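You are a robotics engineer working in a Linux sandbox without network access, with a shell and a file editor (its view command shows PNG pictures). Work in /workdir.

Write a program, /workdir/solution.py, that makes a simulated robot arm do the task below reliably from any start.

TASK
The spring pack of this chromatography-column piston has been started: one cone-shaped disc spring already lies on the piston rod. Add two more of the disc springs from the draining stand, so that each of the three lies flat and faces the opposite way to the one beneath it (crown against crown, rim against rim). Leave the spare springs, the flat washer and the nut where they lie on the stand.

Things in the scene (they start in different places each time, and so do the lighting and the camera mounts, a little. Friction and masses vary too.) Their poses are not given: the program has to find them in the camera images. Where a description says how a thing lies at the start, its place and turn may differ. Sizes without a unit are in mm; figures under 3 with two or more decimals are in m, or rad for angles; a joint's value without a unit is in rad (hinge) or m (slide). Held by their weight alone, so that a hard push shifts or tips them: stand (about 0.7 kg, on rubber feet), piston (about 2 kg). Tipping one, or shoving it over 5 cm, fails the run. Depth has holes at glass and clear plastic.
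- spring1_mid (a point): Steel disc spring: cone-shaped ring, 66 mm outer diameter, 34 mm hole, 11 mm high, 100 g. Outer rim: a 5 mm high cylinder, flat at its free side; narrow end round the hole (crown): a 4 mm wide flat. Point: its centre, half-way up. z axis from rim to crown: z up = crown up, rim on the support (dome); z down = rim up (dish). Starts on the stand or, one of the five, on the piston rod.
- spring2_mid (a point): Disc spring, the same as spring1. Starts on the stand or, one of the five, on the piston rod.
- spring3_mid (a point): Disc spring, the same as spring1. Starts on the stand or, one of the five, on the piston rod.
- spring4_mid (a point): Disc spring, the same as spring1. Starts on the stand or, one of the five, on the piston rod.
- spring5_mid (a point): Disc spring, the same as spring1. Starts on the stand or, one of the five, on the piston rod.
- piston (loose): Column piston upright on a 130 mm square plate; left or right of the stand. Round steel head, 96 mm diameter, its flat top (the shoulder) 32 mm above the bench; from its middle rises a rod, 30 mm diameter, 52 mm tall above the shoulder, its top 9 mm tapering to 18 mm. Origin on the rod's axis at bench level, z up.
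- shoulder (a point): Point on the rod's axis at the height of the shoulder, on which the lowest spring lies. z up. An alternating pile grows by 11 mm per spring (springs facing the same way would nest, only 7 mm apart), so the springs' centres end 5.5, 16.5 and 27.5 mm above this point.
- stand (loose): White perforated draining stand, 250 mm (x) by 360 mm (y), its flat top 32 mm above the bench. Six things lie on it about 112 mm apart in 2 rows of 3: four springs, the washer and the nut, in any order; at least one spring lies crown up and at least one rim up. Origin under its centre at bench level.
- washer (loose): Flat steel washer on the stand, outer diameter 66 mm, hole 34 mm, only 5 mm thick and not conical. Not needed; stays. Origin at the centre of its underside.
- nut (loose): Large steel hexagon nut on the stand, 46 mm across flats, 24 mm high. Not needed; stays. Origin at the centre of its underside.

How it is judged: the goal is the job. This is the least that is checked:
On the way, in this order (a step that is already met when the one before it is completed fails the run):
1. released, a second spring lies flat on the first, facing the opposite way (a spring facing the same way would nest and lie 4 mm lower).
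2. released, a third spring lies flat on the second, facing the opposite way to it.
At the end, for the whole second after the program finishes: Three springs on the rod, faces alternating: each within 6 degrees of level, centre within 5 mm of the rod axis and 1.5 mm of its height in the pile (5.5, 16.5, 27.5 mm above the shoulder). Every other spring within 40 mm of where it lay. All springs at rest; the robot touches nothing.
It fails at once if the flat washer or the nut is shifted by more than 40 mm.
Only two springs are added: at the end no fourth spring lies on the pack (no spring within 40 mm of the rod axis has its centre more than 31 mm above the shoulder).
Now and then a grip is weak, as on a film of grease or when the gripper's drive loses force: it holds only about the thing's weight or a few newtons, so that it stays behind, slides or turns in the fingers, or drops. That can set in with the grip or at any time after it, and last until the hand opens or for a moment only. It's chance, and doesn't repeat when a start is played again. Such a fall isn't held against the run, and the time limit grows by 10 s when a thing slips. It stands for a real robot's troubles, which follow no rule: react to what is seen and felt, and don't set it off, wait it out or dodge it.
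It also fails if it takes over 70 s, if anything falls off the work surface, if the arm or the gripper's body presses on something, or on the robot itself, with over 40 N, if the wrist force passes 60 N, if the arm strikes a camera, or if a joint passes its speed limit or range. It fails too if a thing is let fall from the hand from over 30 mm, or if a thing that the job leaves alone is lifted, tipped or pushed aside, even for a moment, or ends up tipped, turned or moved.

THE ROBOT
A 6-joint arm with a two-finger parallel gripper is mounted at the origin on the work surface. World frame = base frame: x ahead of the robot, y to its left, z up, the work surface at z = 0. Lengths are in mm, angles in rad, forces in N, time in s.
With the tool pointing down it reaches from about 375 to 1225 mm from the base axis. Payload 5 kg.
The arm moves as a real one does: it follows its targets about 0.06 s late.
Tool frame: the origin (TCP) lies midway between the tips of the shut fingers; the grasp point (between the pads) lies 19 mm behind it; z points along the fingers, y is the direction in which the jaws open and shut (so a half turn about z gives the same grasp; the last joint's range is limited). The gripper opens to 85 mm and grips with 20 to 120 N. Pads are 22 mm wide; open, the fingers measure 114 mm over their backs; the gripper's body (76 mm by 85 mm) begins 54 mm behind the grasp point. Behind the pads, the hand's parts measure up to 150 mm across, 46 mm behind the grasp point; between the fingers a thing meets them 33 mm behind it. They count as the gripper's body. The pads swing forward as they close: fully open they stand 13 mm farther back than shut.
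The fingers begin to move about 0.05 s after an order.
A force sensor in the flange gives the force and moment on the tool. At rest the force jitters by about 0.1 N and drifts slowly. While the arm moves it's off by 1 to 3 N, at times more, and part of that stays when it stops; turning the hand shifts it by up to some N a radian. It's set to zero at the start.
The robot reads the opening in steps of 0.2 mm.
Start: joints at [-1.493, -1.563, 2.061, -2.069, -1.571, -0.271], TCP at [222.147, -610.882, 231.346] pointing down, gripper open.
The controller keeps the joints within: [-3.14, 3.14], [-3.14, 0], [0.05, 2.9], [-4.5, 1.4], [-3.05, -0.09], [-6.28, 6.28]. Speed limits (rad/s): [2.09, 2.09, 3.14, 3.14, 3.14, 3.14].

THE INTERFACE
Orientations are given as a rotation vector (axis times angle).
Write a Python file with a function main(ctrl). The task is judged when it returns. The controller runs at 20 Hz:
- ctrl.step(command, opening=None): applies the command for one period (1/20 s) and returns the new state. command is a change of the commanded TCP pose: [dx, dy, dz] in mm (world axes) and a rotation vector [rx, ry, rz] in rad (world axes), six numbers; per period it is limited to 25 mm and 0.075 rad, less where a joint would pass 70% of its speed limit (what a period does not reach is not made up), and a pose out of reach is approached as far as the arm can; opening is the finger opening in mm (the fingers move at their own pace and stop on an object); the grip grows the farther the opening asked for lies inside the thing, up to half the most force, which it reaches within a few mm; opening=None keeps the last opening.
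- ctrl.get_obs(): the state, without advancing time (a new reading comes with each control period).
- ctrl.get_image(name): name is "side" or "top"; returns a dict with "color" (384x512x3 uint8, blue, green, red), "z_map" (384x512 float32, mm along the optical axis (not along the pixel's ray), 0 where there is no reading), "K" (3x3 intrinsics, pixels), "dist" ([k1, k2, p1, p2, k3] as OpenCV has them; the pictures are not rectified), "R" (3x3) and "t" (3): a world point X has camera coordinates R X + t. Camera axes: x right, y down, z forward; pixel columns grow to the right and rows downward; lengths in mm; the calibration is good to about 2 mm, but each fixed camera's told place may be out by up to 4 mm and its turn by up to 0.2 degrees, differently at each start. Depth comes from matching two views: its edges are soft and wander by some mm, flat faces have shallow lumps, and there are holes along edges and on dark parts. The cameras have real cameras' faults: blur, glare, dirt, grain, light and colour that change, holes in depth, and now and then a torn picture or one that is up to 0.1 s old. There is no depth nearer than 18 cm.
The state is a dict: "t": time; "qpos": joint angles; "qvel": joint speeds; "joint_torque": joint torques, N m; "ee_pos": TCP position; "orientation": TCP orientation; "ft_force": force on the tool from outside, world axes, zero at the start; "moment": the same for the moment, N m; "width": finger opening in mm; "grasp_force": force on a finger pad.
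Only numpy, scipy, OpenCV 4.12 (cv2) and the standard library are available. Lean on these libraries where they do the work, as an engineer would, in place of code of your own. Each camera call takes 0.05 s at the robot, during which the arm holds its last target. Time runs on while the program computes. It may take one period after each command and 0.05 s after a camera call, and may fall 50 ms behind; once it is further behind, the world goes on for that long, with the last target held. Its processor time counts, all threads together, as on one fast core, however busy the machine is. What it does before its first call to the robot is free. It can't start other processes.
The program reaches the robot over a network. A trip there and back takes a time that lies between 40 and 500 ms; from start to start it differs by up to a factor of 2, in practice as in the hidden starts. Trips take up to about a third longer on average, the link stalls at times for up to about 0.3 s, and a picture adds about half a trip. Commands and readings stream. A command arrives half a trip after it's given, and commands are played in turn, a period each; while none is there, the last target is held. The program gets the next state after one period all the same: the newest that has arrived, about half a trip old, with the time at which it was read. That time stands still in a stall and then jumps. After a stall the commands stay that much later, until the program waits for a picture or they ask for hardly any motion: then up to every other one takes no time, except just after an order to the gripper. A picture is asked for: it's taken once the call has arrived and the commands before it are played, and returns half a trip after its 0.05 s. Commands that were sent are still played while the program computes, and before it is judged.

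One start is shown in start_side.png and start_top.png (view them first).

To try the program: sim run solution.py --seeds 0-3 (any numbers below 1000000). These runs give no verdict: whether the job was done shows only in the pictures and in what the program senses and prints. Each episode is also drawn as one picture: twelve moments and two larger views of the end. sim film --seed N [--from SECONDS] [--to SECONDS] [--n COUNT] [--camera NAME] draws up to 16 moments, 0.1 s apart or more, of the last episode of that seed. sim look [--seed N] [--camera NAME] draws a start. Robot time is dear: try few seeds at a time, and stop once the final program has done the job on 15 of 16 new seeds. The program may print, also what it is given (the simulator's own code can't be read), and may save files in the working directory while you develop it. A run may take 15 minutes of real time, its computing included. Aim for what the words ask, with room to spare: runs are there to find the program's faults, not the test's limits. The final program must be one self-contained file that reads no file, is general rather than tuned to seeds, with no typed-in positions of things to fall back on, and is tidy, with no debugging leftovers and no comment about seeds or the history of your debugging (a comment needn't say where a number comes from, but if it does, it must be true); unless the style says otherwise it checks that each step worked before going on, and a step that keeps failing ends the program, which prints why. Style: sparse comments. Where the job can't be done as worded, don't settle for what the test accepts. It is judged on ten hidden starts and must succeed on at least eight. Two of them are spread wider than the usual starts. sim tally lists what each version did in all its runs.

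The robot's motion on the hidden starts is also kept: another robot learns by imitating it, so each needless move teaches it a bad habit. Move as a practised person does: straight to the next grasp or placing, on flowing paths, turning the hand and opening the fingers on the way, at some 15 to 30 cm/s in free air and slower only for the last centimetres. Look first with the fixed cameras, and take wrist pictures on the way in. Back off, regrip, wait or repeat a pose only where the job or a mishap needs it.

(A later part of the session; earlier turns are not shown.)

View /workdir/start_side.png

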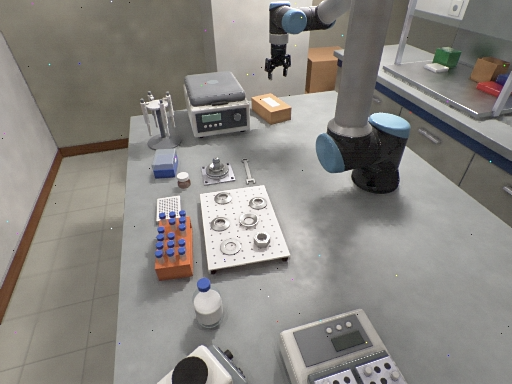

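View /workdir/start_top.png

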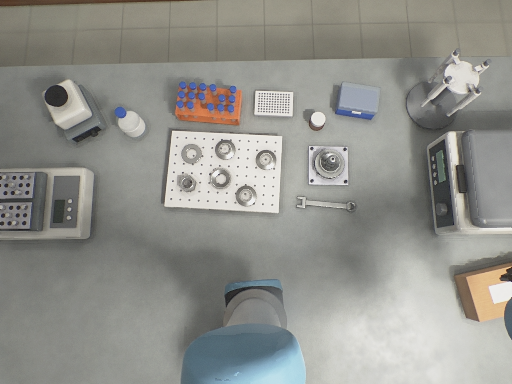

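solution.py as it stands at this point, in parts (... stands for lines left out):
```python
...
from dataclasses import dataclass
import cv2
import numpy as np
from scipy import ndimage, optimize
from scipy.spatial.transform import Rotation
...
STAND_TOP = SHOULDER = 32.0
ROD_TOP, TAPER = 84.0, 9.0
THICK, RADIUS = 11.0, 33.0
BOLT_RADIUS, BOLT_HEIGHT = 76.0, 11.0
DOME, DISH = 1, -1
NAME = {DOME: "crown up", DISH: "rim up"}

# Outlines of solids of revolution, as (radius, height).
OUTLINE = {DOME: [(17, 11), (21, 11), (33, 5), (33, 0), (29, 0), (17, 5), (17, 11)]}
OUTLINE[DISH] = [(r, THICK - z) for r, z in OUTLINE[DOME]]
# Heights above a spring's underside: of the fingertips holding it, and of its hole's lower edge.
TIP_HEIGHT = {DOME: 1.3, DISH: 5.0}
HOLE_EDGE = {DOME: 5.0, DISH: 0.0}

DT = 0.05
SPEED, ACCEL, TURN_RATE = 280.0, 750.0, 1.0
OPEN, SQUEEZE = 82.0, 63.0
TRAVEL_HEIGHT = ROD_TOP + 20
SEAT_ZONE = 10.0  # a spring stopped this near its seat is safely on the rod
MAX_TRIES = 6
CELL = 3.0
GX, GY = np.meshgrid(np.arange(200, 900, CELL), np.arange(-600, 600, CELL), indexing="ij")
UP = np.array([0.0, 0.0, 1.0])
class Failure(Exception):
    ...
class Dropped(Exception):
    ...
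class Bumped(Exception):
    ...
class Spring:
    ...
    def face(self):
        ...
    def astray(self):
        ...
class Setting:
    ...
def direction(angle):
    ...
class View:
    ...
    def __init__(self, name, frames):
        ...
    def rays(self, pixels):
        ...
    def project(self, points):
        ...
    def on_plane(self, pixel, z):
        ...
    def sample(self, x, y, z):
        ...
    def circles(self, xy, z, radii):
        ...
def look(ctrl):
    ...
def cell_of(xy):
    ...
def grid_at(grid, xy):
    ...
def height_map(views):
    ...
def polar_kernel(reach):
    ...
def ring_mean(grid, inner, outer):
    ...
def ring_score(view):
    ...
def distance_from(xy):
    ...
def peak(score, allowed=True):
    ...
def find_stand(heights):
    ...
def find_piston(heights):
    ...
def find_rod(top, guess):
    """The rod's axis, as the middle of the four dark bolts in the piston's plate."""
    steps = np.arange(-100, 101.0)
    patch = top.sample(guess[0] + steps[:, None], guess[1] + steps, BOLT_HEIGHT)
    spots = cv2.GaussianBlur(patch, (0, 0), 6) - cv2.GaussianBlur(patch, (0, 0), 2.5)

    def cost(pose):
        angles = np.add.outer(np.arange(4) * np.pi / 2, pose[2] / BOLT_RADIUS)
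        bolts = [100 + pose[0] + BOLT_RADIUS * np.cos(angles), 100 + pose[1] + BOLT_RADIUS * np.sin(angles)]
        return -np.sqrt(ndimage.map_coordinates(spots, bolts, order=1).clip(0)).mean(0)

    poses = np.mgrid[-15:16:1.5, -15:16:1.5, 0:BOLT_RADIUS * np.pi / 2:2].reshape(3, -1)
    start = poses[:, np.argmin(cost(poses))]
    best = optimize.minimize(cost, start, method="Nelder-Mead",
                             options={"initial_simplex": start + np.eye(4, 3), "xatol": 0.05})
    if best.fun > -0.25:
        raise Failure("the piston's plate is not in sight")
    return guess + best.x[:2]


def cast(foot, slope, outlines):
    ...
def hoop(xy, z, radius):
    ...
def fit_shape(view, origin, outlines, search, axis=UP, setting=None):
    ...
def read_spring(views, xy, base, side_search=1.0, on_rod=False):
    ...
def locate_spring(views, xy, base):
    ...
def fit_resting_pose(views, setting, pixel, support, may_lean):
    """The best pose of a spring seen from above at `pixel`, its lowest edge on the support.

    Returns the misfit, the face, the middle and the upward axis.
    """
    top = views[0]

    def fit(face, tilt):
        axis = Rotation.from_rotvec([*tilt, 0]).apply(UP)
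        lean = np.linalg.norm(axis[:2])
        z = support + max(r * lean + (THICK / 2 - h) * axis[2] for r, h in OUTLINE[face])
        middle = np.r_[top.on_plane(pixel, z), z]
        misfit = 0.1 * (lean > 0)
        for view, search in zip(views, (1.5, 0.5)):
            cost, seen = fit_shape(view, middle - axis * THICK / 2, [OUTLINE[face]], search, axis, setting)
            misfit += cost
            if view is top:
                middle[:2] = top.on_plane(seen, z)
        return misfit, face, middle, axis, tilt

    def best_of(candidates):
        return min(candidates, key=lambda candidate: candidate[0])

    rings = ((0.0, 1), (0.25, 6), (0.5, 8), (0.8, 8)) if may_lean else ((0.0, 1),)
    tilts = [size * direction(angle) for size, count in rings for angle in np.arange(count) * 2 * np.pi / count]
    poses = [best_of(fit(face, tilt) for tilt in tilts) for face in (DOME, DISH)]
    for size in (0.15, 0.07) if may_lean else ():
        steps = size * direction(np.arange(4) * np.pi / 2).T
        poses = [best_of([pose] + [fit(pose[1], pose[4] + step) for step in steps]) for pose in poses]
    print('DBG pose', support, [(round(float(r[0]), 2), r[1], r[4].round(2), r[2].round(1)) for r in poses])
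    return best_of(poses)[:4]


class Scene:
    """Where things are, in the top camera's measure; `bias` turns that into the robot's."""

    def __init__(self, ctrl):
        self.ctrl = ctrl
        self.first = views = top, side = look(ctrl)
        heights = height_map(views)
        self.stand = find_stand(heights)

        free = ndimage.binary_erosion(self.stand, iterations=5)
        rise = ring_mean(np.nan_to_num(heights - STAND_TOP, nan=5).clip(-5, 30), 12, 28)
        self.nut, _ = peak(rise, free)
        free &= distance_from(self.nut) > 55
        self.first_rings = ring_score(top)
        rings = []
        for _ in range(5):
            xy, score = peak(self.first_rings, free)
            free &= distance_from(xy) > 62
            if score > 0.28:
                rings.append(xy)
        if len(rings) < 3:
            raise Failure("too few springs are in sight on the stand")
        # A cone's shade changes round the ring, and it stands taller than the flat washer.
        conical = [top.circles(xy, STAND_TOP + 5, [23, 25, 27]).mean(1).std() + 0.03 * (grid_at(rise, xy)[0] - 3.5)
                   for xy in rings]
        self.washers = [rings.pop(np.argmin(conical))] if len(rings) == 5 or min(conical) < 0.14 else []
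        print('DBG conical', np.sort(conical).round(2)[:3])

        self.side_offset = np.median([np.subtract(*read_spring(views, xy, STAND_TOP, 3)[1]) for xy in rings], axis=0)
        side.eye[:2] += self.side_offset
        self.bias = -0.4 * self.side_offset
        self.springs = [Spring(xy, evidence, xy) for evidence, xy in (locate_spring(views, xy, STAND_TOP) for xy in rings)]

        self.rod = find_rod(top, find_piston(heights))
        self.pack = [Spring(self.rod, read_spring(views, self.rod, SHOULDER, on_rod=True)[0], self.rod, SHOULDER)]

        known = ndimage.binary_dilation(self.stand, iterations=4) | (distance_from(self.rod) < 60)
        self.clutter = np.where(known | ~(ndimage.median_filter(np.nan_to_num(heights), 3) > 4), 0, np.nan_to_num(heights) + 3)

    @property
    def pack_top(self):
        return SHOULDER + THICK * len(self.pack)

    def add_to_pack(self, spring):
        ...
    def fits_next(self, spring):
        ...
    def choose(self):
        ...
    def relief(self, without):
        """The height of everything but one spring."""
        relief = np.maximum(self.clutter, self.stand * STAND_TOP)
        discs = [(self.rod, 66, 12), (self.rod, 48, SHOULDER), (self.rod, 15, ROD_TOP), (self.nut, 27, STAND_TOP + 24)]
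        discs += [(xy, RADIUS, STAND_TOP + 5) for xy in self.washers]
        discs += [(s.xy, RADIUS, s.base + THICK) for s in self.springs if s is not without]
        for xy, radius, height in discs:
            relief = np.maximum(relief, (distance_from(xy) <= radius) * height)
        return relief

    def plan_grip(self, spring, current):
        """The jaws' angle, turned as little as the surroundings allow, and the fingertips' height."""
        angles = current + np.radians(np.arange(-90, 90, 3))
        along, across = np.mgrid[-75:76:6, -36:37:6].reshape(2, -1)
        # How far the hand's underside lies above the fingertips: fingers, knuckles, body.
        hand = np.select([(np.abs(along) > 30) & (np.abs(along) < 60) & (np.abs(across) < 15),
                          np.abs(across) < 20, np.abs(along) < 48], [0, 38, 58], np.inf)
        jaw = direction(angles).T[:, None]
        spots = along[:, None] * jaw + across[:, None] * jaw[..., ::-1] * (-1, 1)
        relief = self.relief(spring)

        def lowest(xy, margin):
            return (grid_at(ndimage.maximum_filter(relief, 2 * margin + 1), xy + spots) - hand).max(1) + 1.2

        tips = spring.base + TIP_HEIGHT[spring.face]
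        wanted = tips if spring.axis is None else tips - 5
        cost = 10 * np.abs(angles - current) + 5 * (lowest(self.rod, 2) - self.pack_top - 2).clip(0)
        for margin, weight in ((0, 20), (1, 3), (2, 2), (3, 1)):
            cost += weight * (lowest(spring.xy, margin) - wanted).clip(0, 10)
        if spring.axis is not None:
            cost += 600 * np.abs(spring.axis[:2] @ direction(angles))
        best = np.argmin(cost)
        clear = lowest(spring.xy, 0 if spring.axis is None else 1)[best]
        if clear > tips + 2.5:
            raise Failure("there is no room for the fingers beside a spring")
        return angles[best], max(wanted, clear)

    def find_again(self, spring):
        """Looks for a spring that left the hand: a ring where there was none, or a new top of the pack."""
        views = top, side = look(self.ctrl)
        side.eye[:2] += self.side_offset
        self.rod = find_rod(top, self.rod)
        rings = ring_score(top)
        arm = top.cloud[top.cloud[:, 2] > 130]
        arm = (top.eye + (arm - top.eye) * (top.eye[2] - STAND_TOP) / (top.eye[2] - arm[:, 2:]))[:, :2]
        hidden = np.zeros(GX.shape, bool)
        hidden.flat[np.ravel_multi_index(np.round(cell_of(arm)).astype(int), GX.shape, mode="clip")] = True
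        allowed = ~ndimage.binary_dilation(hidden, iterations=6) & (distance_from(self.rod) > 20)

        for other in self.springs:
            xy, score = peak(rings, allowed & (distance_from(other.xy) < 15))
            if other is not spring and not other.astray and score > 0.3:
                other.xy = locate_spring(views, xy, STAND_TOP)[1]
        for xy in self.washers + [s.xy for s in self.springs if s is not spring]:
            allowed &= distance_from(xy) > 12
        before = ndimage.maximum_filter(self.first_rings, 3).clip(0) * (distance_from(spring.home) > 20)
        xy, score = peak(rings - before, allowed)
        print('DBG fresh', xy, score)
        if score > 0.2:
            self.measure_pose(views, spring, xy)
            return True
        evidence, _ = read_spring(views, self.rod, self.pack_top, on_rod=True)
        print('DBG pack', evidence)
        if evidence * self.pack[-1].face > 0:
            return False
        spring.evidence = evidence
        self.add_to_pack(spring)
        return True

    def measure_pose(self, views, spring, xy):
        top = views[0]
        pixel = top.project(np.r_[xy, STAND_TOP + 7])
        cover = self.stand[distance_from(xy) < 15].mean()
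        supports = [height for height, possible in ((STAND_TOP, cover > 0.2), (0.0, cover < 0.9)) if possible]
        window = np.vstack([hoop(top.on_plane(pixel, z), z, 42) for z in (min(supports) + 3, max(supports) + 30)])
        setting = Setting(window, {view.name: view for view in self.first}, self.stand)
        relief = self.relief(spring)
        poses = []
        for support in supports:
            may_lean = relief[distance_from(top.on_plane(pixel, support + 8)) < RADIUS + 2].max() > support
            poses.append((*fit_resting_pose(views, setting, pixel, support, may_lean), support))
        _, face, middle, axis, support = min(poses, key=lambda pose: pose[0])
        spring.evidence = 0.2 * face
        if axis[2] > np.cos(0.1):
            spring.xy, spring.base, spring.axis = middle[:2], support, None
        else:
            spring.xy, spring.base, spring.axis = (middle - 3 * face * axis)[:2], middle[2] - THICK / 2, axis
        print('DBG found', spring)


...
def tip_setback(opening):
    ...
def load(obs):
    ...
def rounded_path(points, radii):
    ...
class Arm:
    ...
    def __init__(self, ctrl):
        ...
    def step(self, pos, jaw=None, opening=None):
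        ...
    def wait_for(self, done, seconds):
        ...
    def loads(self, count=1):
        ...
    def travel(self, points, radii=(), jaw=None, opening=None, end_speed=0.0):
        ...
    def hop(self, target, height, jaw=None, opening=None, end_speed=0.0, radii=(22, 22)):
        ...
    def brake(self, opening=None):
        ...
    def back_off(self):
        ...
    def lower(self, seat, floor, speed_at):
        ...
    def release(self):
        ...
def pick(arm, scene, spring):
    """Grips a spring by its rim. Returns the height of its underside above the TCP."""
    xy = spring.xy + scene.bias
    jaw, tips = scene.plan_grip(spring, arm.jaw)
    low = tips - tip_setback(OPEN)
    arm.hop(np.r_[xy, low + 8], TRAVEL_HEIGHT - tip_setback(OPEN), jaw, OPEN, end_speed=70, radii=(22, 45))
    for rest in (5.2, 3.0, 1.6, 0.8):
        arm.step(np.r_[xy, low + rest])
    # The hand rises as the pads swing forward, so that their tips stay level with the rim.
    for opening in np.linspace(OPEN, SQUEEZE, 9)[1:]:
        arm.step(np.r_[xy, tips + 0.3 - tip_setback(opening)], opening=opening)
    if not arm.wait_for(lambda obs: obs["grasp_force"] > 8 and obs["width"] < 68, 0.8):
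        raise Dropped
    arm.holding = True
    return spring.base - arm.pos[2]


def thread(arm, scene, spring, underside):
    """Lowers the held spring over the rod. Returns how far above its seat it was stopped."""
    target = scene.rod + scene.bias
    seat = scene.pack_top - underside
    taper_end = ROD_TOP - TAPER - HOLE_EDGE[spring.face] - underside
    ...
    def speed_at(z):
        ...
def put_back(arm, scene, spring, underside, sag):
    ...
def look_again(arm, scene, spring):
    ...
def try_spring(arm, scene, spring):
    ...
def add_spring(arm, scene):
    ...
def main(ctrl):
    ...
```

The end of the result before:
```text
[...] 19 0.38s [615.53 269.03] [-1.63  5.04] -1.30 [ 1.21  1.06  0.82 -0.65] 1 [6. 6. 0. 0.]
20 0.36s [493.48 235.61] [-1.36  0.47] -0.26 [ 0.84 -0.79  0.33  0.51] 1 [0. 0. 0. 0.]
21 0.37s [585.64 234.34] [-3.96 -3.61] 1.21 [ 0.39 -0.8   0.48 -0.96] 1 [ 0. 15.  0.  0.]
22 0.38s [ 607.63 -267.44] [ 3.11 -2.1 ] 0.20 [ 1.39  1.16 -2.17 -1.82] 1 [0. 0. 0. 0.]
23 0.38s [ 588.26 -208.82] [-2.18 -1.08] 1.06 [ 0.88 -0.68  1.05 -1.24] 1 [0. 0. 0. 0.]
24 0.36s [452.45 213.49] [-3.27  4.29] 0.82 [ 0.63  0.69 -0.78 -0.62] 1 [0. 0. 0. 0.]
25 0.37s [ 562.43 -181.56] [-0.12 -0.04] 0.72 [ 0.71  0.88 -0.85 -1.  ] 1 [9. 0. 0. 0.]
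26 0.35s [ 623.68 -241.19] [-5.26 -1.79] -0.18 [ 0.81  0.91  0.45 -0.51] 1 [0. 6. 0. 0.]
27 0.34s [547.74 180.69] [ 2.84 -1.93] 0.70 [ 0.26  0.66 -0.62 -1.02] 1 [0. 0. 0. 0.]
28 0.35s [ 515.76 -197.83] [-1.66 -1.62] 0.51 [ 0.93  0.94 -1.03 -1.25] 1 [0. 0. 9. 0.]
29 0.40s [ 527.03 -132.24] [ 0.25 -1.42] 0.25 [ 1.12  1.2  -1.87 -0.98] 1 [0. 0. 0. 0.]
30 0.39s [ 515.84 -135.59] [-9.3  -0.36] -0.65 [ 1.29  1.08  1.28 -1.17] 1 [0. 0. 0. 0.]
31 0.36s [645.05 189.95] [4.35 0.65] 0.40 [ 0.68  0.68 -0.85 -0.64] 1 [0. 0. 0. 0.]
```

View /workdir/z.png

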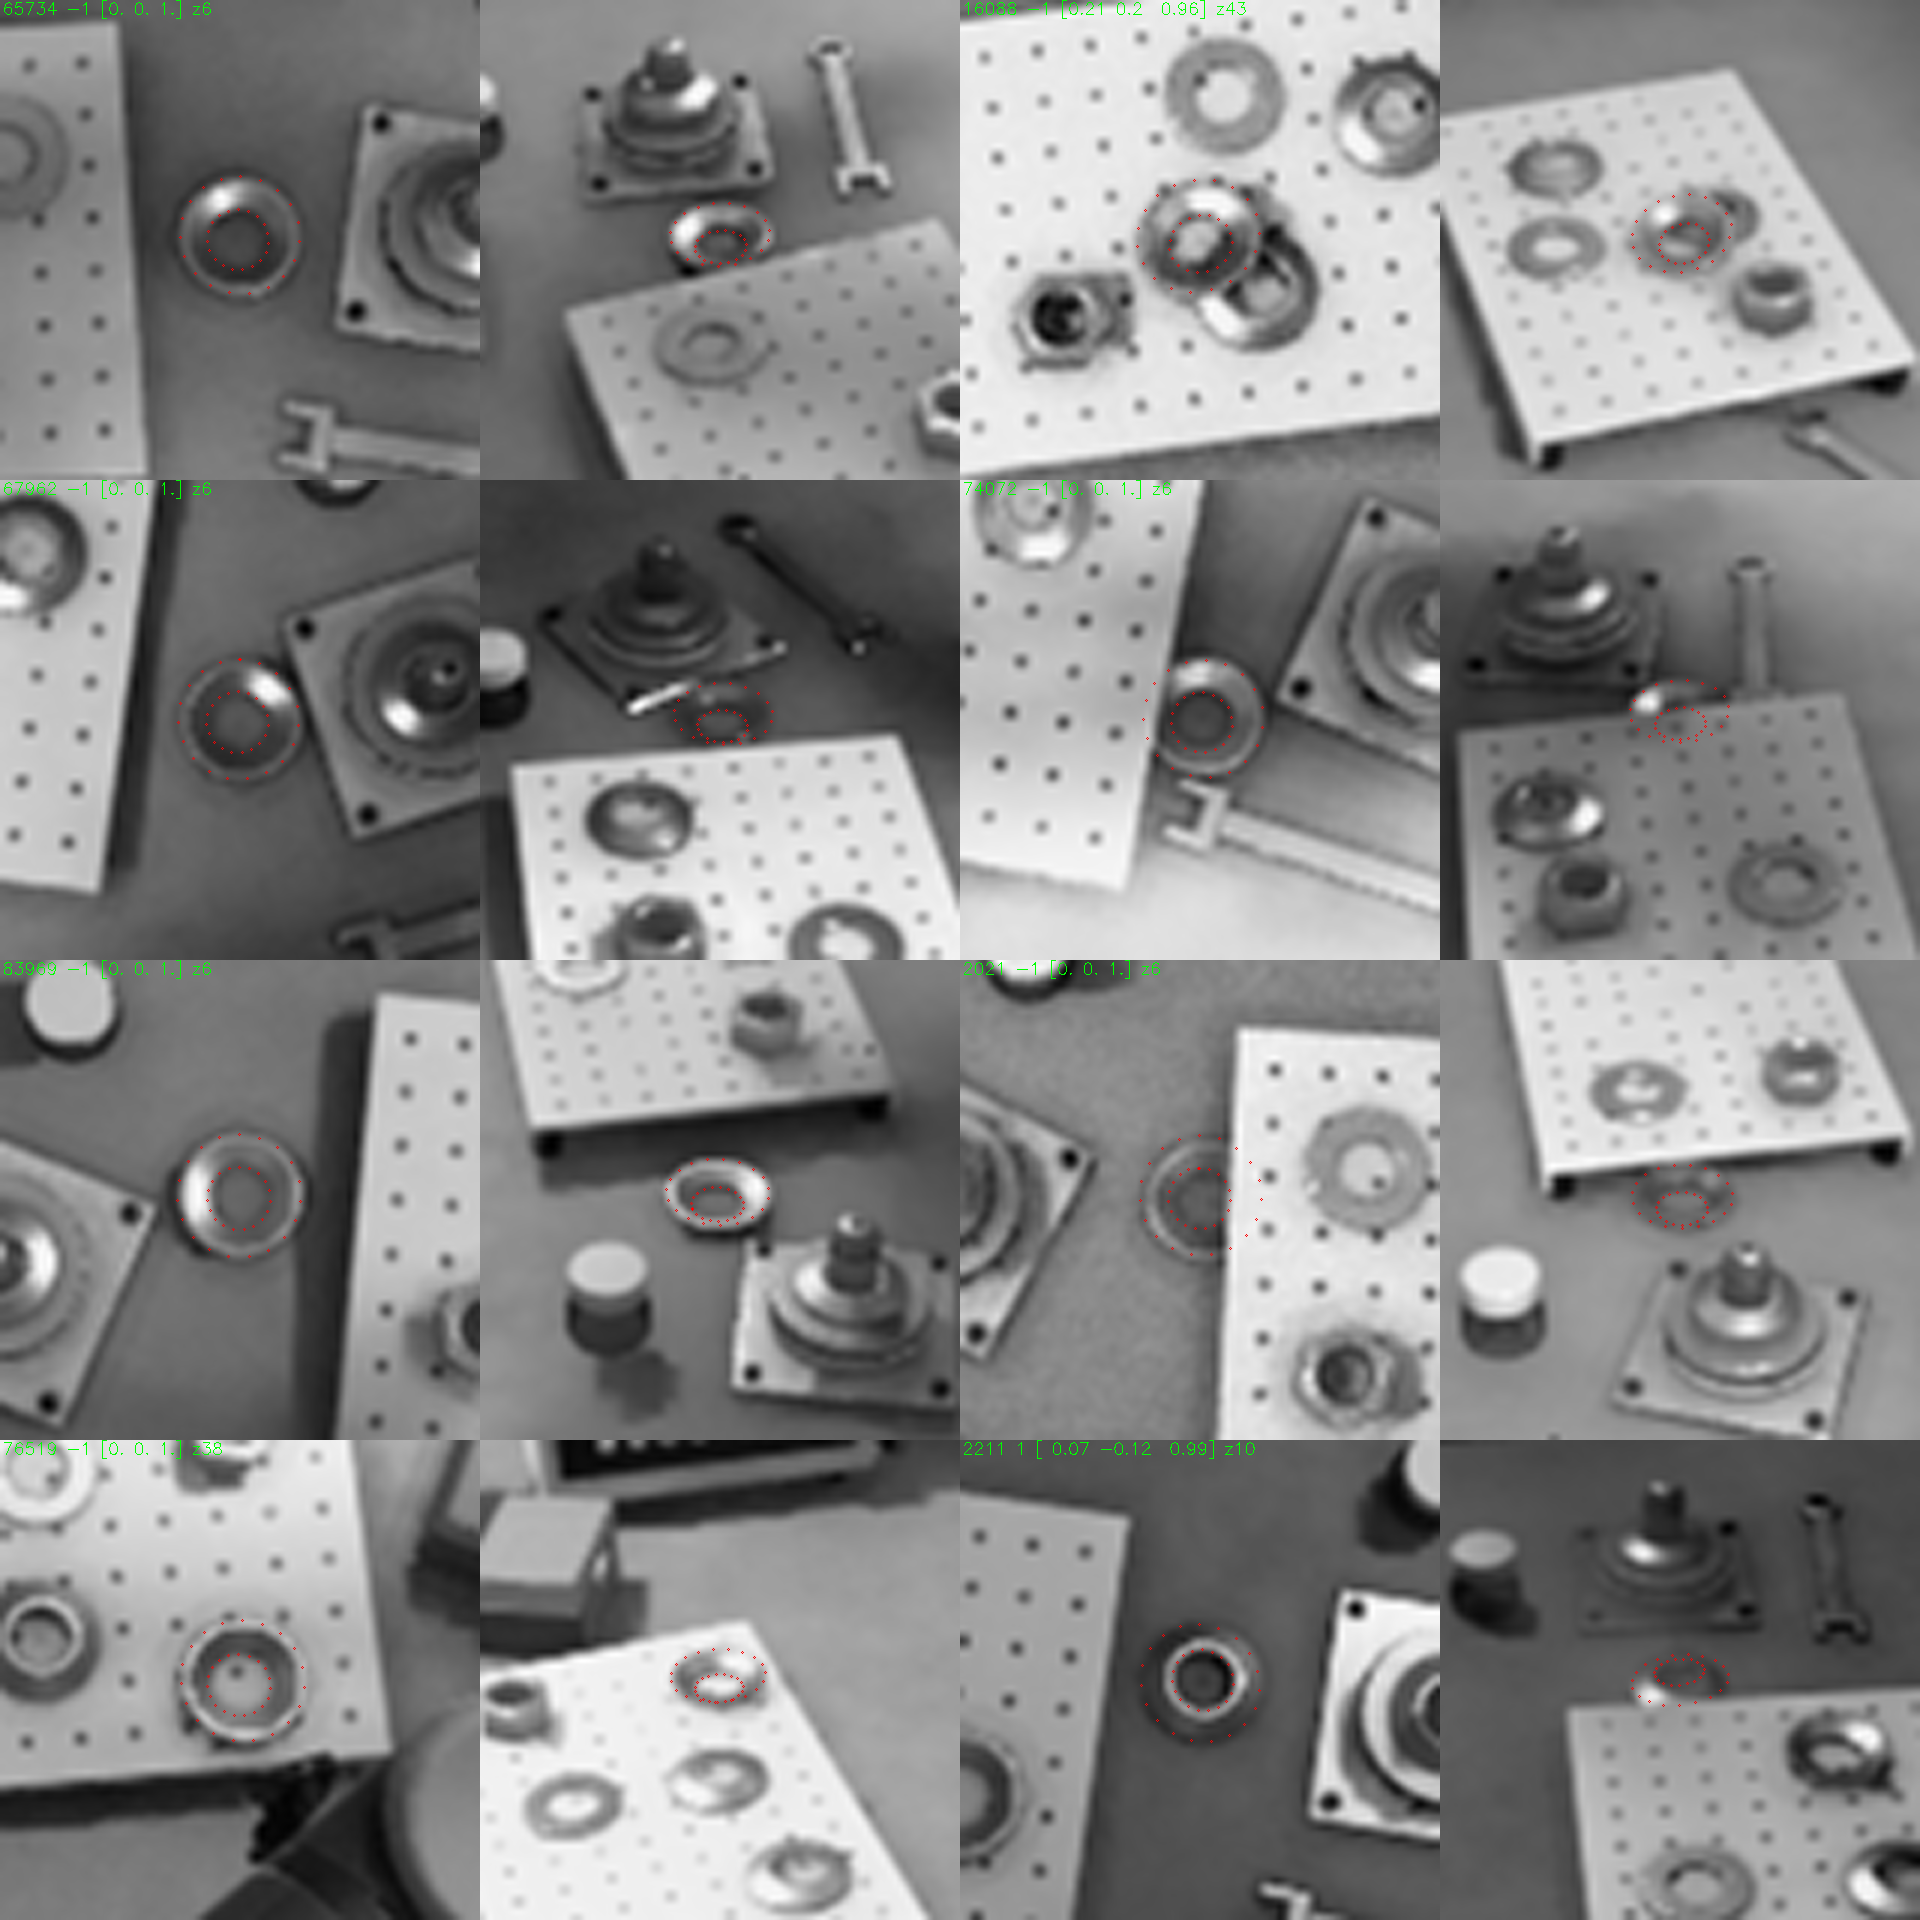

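```bash
cd /workdir; cat > t8.py <<'E'
import pickle,sys,numpy as np,solution as S,cv2
class C:
    def __init__(s,ims):s.ims=list(ims)
    def get_image(s,n):return s.ims.pop(0)[1]
T=[]
for k in sys.argv[1:]:
    L,ims,_=pickle.load(open(f'logs/{k}.pkl','rb'));sc=S.Scene(C(ims))
    f=lambda h:cv2.resize(cv2.applyColorMap((np.nan_to_num(h).clip(0,20)*12.7).astype(np.uint8),cv2.COLORMAP_TURBO)[40:170,70:310][::-1,::-1].copy(),None,fx=2.7,fy=2.7,interpolation=cv2.INTER_NEAREST)
    T.append(np.hstack([f(S.height_map(sc.first[:1])),f(S.height_map(sc.first)),f(sc.relief(None))]))
cv2.imwrite('z.png',np.vstack(T))
E
python3 t8.py 74072 2211 2021 65734 >/dev/null
```

View /workdir/z.png

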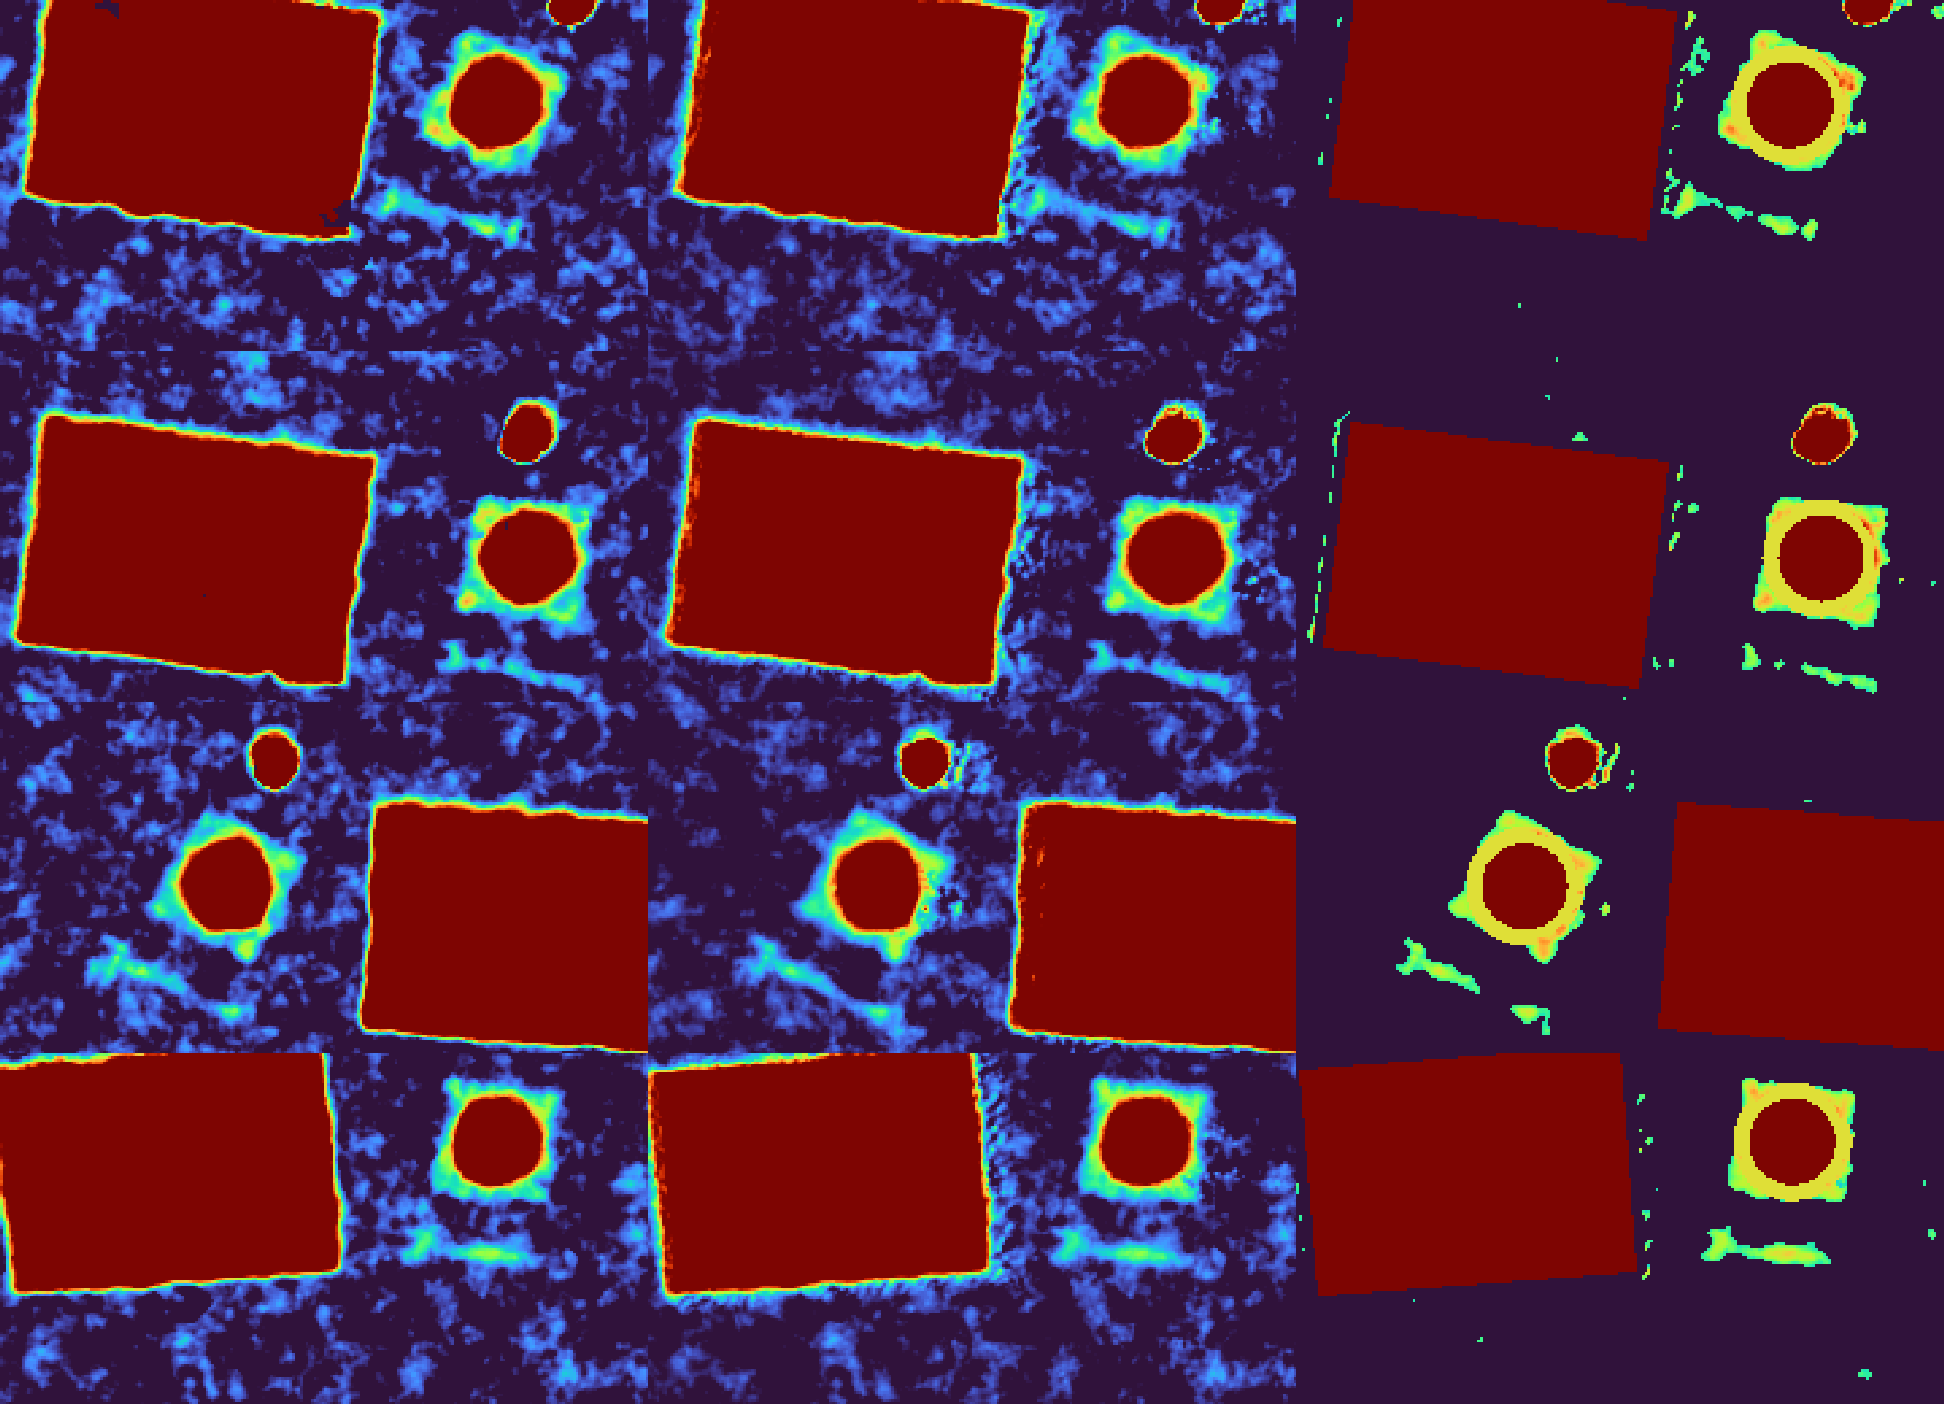

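```bash
cd /workdir; python3 - <<'E'
s=open('solution.py').read()
def rep(a,b):
    global s
    assert s.count(a)==1,a
    s=s.replace(a,b)
def between(a,b,new):
    global s
    i=s.index(a);j=s.index(b,i) if b else len(s)
    s=s[:i]+new+s[j:]
rep('''"""The rod's axis, as the middle of the four dark bolts in the piston's plate."""''','''"""The rod's axis, as the middle of the four dark bolts in the piston's plate, and the plate's turn."""''')
rep("    return guess + best.x[:2]\n","    return guess + best.x[:2], best.x[2] / BOLT_RADIUS - np.pi / 4\n")
rep("self.rod = find_rod(top, find_piston(heights))","self.rod, self.plate_turn = find_rod(top, find_piston(heights))")
rep("self.rod = find_rod(top, self.rod)","self.rod, self.plate_turn = find_rod(top, self.rod)")
between("        known = ndimage","    @property\n    def pack_top",'''        heights = ndimage.median_filter(np.nan_to_num(np.fmin(heights, height_map([top]))), 5)
        known = ndimage.binary_dilation(self.stand | self.plate, iterations=3)
        self.clutter = ndimage.binary_opening((heights > 3.5) & ~known, np.ones((3, 3))) * np.maximum(heights, 7)

    @property
    def plate(self):
        sides = np.stack([GX - self.rod[0], GY - self.rod[1]], -1) @ direction(self.plate_turn + np.array([0, np.pi / 2]))
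        return np.abs(sides).max(-1) < 65

''')
rep('''        relief = np.maximum(self.clutter, self.stand * STAND_TOP)
        discs = [(self.rod, 66, 12), (self.rod, 48''','''        relief = np.max([self.clutter, self.stand * STAND_TOP, self.plate * BOLT_HEIGHT], axis=0)
        discs = [(self.rod, 48''')
rep("if clear > tips + 2.5:","if clear > spring.base + RIM_TOP[spring.face] - 2:")
rep('''# Heights above a spring's underside: of the fingertips holding it, and of its hole's lower edge.
''','''# Heights above a spring's underside: of the fingertips holding it, its rim's top and its hole's lower edge.
''')
rep("HOLE_EDGE = {","RIM_TOP = {DOME: 5.0, DISH: 11.0}\nHOLE_EDGE = {")
rep("axis[2] > np.cos(0.1)","axis[2] > np.cos(0.16)")
rep('''    arm.holding = True
    return spring.base - arm.pos[2]
''','''    arm.holding = True
    underside = spring.base - arm.pos[2]
    overhang = scene.stand & (distance_from(spring.xy) < RADIUS + 3)
    if spring.base == 0 and overhang.any():
        away = spring.xy - (GX[overhang].mean(), GY[overhang].mean())
        depth = RADIUS + 5 - distance_from(spring.xy)[overhang].min()
        arm.travel([arm.pos + np.r_[away / np.linalg.norm(away) * depth, 1.5]])
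    return underside
''')
rep('''"""Grips a spring by its rim. Returns the height of its underside above the TCP."""''','''"""Grips a spring by its rim, and draws it out if it lies partly under the stand.

    Returns the height of its underside above the TCP.
    """''')
open('solution.py','w').write(s)
E
OMP_NUM_THREADS=1 python3 t7.py 65734 16088 67962 74072 83969 2021 2211 | grep -e grip -e room -e found
(cat solution.py hook.py; echo "SALT=0;FR=(0.1,0.98)"; cat wrap.py) > devf.py; sim run devf.py --seeds 8,9,10,11,13,15 | grep -v -e conical -e drawn -e printed
```

```text
DBG found Spring(xy=array([604.18, -97.88]), evidence=-0.2, home=array([613.8 , 136.62]), base=0.0, axis=None)
grip (np.float64(-2.79), 5.0)
DBG found Spring(xy=array([ 553.46, -105.93]), evidence=-0.2, home=array([ 513.19, -236.8 ]), base=np.float64(37.92635112917252), axis=array([0.21, 0.2 , 0.96]))
grip (np.float64(-3.6801179185171082), np.float64(38.2))
DBG found Spring(xy=array([503.44, -82.19]), evidence=-0.2, home=array([485.97,  49.86]), base=0.0, axis=None)
grip (np.float64(-2.79), 5.0)
DBG found Spring(xy=array([541.24, -97.29]), evidence=-0.2, home=array([516.79,  -8.79]), base=0.0, axis=None)
grip (np.float64(-3.4706784082777884), 5.0)
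DBG found Spring(xy=array([450.37, -10.82]), evidence=-0.2, home=array([ 495.14, -121.79]), base=0.0, axis=None)
grip (np.float64(-2.79), 5.0)
DBG found Spring(xy=array([505.12, -69.47]), evidence=-0.2, home=array([ 511.02, -273.6 ]), base=0.0, axis=None)
grip (np.float64(-3.2088790204786393), 5.0)
DBG found Spring(xy=array([ 500.45, -126.03]), evidence=0.2, home=array([530.85, -18.34]), base=0.0, axis=None)
grip (np.float64(-2.79), 1.3)
seed 8: ran (24.7 s, 0.6 s of it while the program computed)
  peaks (forces smoothed over 0.04 s; joint_speed as a share of its limit): {'wrist_N': 9.71, 'joint_speed': 0.3}
    DBG [ 610.5 -222.5] [ 1.3 -0.2] [-0.5   0.86  0.97  1.22 -0.75]
    DBG shift [0. 0.] along 0.0 gap -0.4
    spring 2 lies on the pack, crown up
    INJECT grip 2 frac 0.58 [611. -79. 104.] t 13.1
    the spring fell from the hand
    DBG fresh [596.42210055 -98.53691066] 0.58778983
    DBG pose 0.0 [(-5.86, 1, array([0., 0.]), array([ 609.4, -102. ,    5.5])), (-6.55, -1, array([0., 0.]), array([ 606. , -100.4,    5.5]))]
    DBG found Spring(xy=array([ 605.98348452, -100.37024472]), evidence=-0.2, home=array([613.80371485, 136.62045094]), base=0.0, axis=None)
    DBG shift [0. 0.] along 0.0 gap -0.3
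    spring 3 lies on the pack, rim up
    LOG 65734 t=23.1
seed 9: ran (35.38 s, 1.41 s of it while the program computed)
  peaks (forces smoothed over 0.04 s; joint_speed as a share of its limit): {'wrist_N': 14.85, 'joint_speed': 0.48}
    DBG [583.5 179.5] [-0.4 -2.9] [-0.35  0.77 -1.06  0.74  0.78]
    DBG shift [-3.5 -0.8] along 3.6 gap -0.6
    spring 2 lies on the pack, crown up
    INJECT grip 2 frac 0.19 [ 525. -150.  104.] t 13.2
    the spring fell from the hand
    DBG fresh [ 557.34285928 -111.02534633] 0.3112264
    DBG pose 32.0 [(-6.04, 1, array([-0.12,  0.37]), array([ 556.1, -110.5,   49.6])), (-6.61, -1, array([-0.2 ,  0.22]), array([ 555.9, -111.8,   43.4]))]
    DBG found Spring(xy=array([ 556.50286497, -111.20267171]), evidence=-0.2, home=array([ 513.18992899, -236.79981427]), base=np.float64(37.92635112917252), axis=array([0.21331268, 0.20197606, 0.95587833]))
    a fallen spring goes back on the stand
    DBG fresh [ 509.1620255  -237.57088509] 0.48394176
    DBG pose 32.0 [(-7.02, 1, array([0., 0.]), array([ 508.6, -238.2,   37.5])), (-7.81, -1, array([0., 0.]), array([ 509.8, -237.9,   37.5]))]
    DBG found Spring(xy=array([ 509.83909597, -237.90808863]), evidence=-0.2, home=array([ 513.18992899, -236.79981427]), base=32.0, axis=None)
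    DBG shift [0. 0.] along 0.0 gap -0.5
    spring 3 lies on the pack, rim up
    LOG 16088 t=33.7
seed 10: ran (24.08 s, 0.62 s of it while the program computed)
  peaks (forces smoothed over 0.04 s; joint_speed as a share of its limit): {'wrist_N': 11.03, 'joint_speed': 0.31}
    DBG [ 522.4 -186.6] [-0.3 -7. ] [ 0.7   0.49  0.89 -0.44 -1.13]
    INJECT grip 1 frac 0.53 [508. -87. 104.] t 6.3
    the spring fell from the hand
    DBG fresh [494.21685761 -78.13794399] 0.42692924
    DBG pose 0.0 [(-6.44, 1, array([0., 0.]), array([497.3, -80.5,   5.5])), (-6.65, -1, array([0., 0.]), array([500.6, -80.9,   5.5]))]
    DBG found Spring(xy=array([500.63019796, -80.93735472]), evidence=-0.2, home=array([485.97337681,  49.86264879]), base=0.0, axis=None)
    DBG shift [0. 0.] along 0.0 gap -0.3
    spring 2 lies on the pack, rim up
    DBG shift [0. 0.] along 0.0 gap -0.7
    spring 3 lies on the pack, crown up
    LOG 67962 t=22.4
seed 11: ran (23.95 s, 1.3 s of it while the program computed)
  peaks (forces smoothed over 0.04 s; joint_speed as a share of its limit): {'wrist_N': 10.58, 'joint_speed': 0.37}
    DBG [ 592.4 -219.9] [-5.2  4.7] [ 0.53  0.62 -1.03  0.8  -0.6 ]
    INJECT grip 1 frac 0.29 [543. -78. 104.] t 5.5
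    the spring fell from the hand
    DBG fresh [534.97790038 -95.92316521] 0.42170793
    DBG pose 0.0 [(-6.44, 1, array([0., 0.]), array([539.9, -97.2,   5.5])), (-6.5, -1, array([0., 0.]), array([540.3, -97.2,   5.5]))]
    DBG found Spring(xy=array([540.32435876, -97.22698137]), evidence=-0.2, home=array([516.79388575,  -8.7864033 ]), base=0.0, axis=None)
    DBG shift [-0.5 -1.5] along 0.2 gap -0.1
    spring 2 lies on the pack, rim up
    DBG shift [0. 0.] along 0.0 gap -0.7
    spring 3 lies on the pack, crown up
    LOG 74072 t=22.4
seed 13: ran (27.32 s, 1.2 s of it while the program computed)
  peaks (forces smoothed over 0.04 s; joint_speed as a share of its limit): {'wrist_N': 12.45, 'joint_speed': 0.33}
    DBG [504.2  74.8] [-1.9  1.5] [-0.66  0.5   0.97  0.64 -0.96]
    DBG shift [0. 0.] along 0.0 gap -0.6
    spring 2 lies on the pack, crown up
    INJECT grip 2 frac 0.93 [505.  52. 104.] t 12.8
    the spring fell from the hand
    DBG fresh [500.49806147 -62.74465636] 0.30891544
    DBG pose 0.0 [(-6.6, 1, array([0., 0.]), array([501.8, -63.9,   5.5])), (-6.84, -1, array([0., 0.]), array([505.5, -64.8,   5.5]))]
    DBG found Spring(xy=array([505.49049663, -64.80219073]), evidence=-0.2, home=array([ 511.02271734, -273.59833526]), base=0.0, axis=None)
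    DBG shift [-0.3 -0.4] along 0.3 gap -0.2
    spring 3 lies on the pack, rim up
    LOG 2021 t=25.6
seed 15: ran (22.99 s, 0.54 s of it while the program computed)
  peaks (forces smoothed over 0.04 s; joint_speed as a share of its limit): {'wrist_N': 11.27, 'joint_speed': 0.29}
    DBG [ 478.9 -254.9] [ 2.5 -5.7] [ 1.28  1.08  1.14 -0.95 -1.15]
    INJECT grip 1 frac 0.15 [520. -62. 104.] t 5.4
    the spring fell from the hand
    DBG fresh [ 488.05393484 -126.18177574] 0.67194736
    DBG pose 0.0 [(-7.69, 1, array([0., 0.]), array([ 494.3, -131.2,    5.5])), (-6.89, -1, array([0., 0.]), array([ 498.6, -133.6,    5.5]))]
    DBG found Spring(xy=array([ 494.32337773, -131.16065889]), evidence=0.2, home=array([530.85094678, -18.34391434]), base=0.0, axis=None)
    DBG shift [-1.2 -0.2] along 1.2 gap -0.5
    spring 2 lies on the pack, rim up
    DBG shift [0. 0.] along 0.0 gap -0.2
    spring 3 lies on the pack, crown up
    LOG 2211 t=21.4
6 run
```

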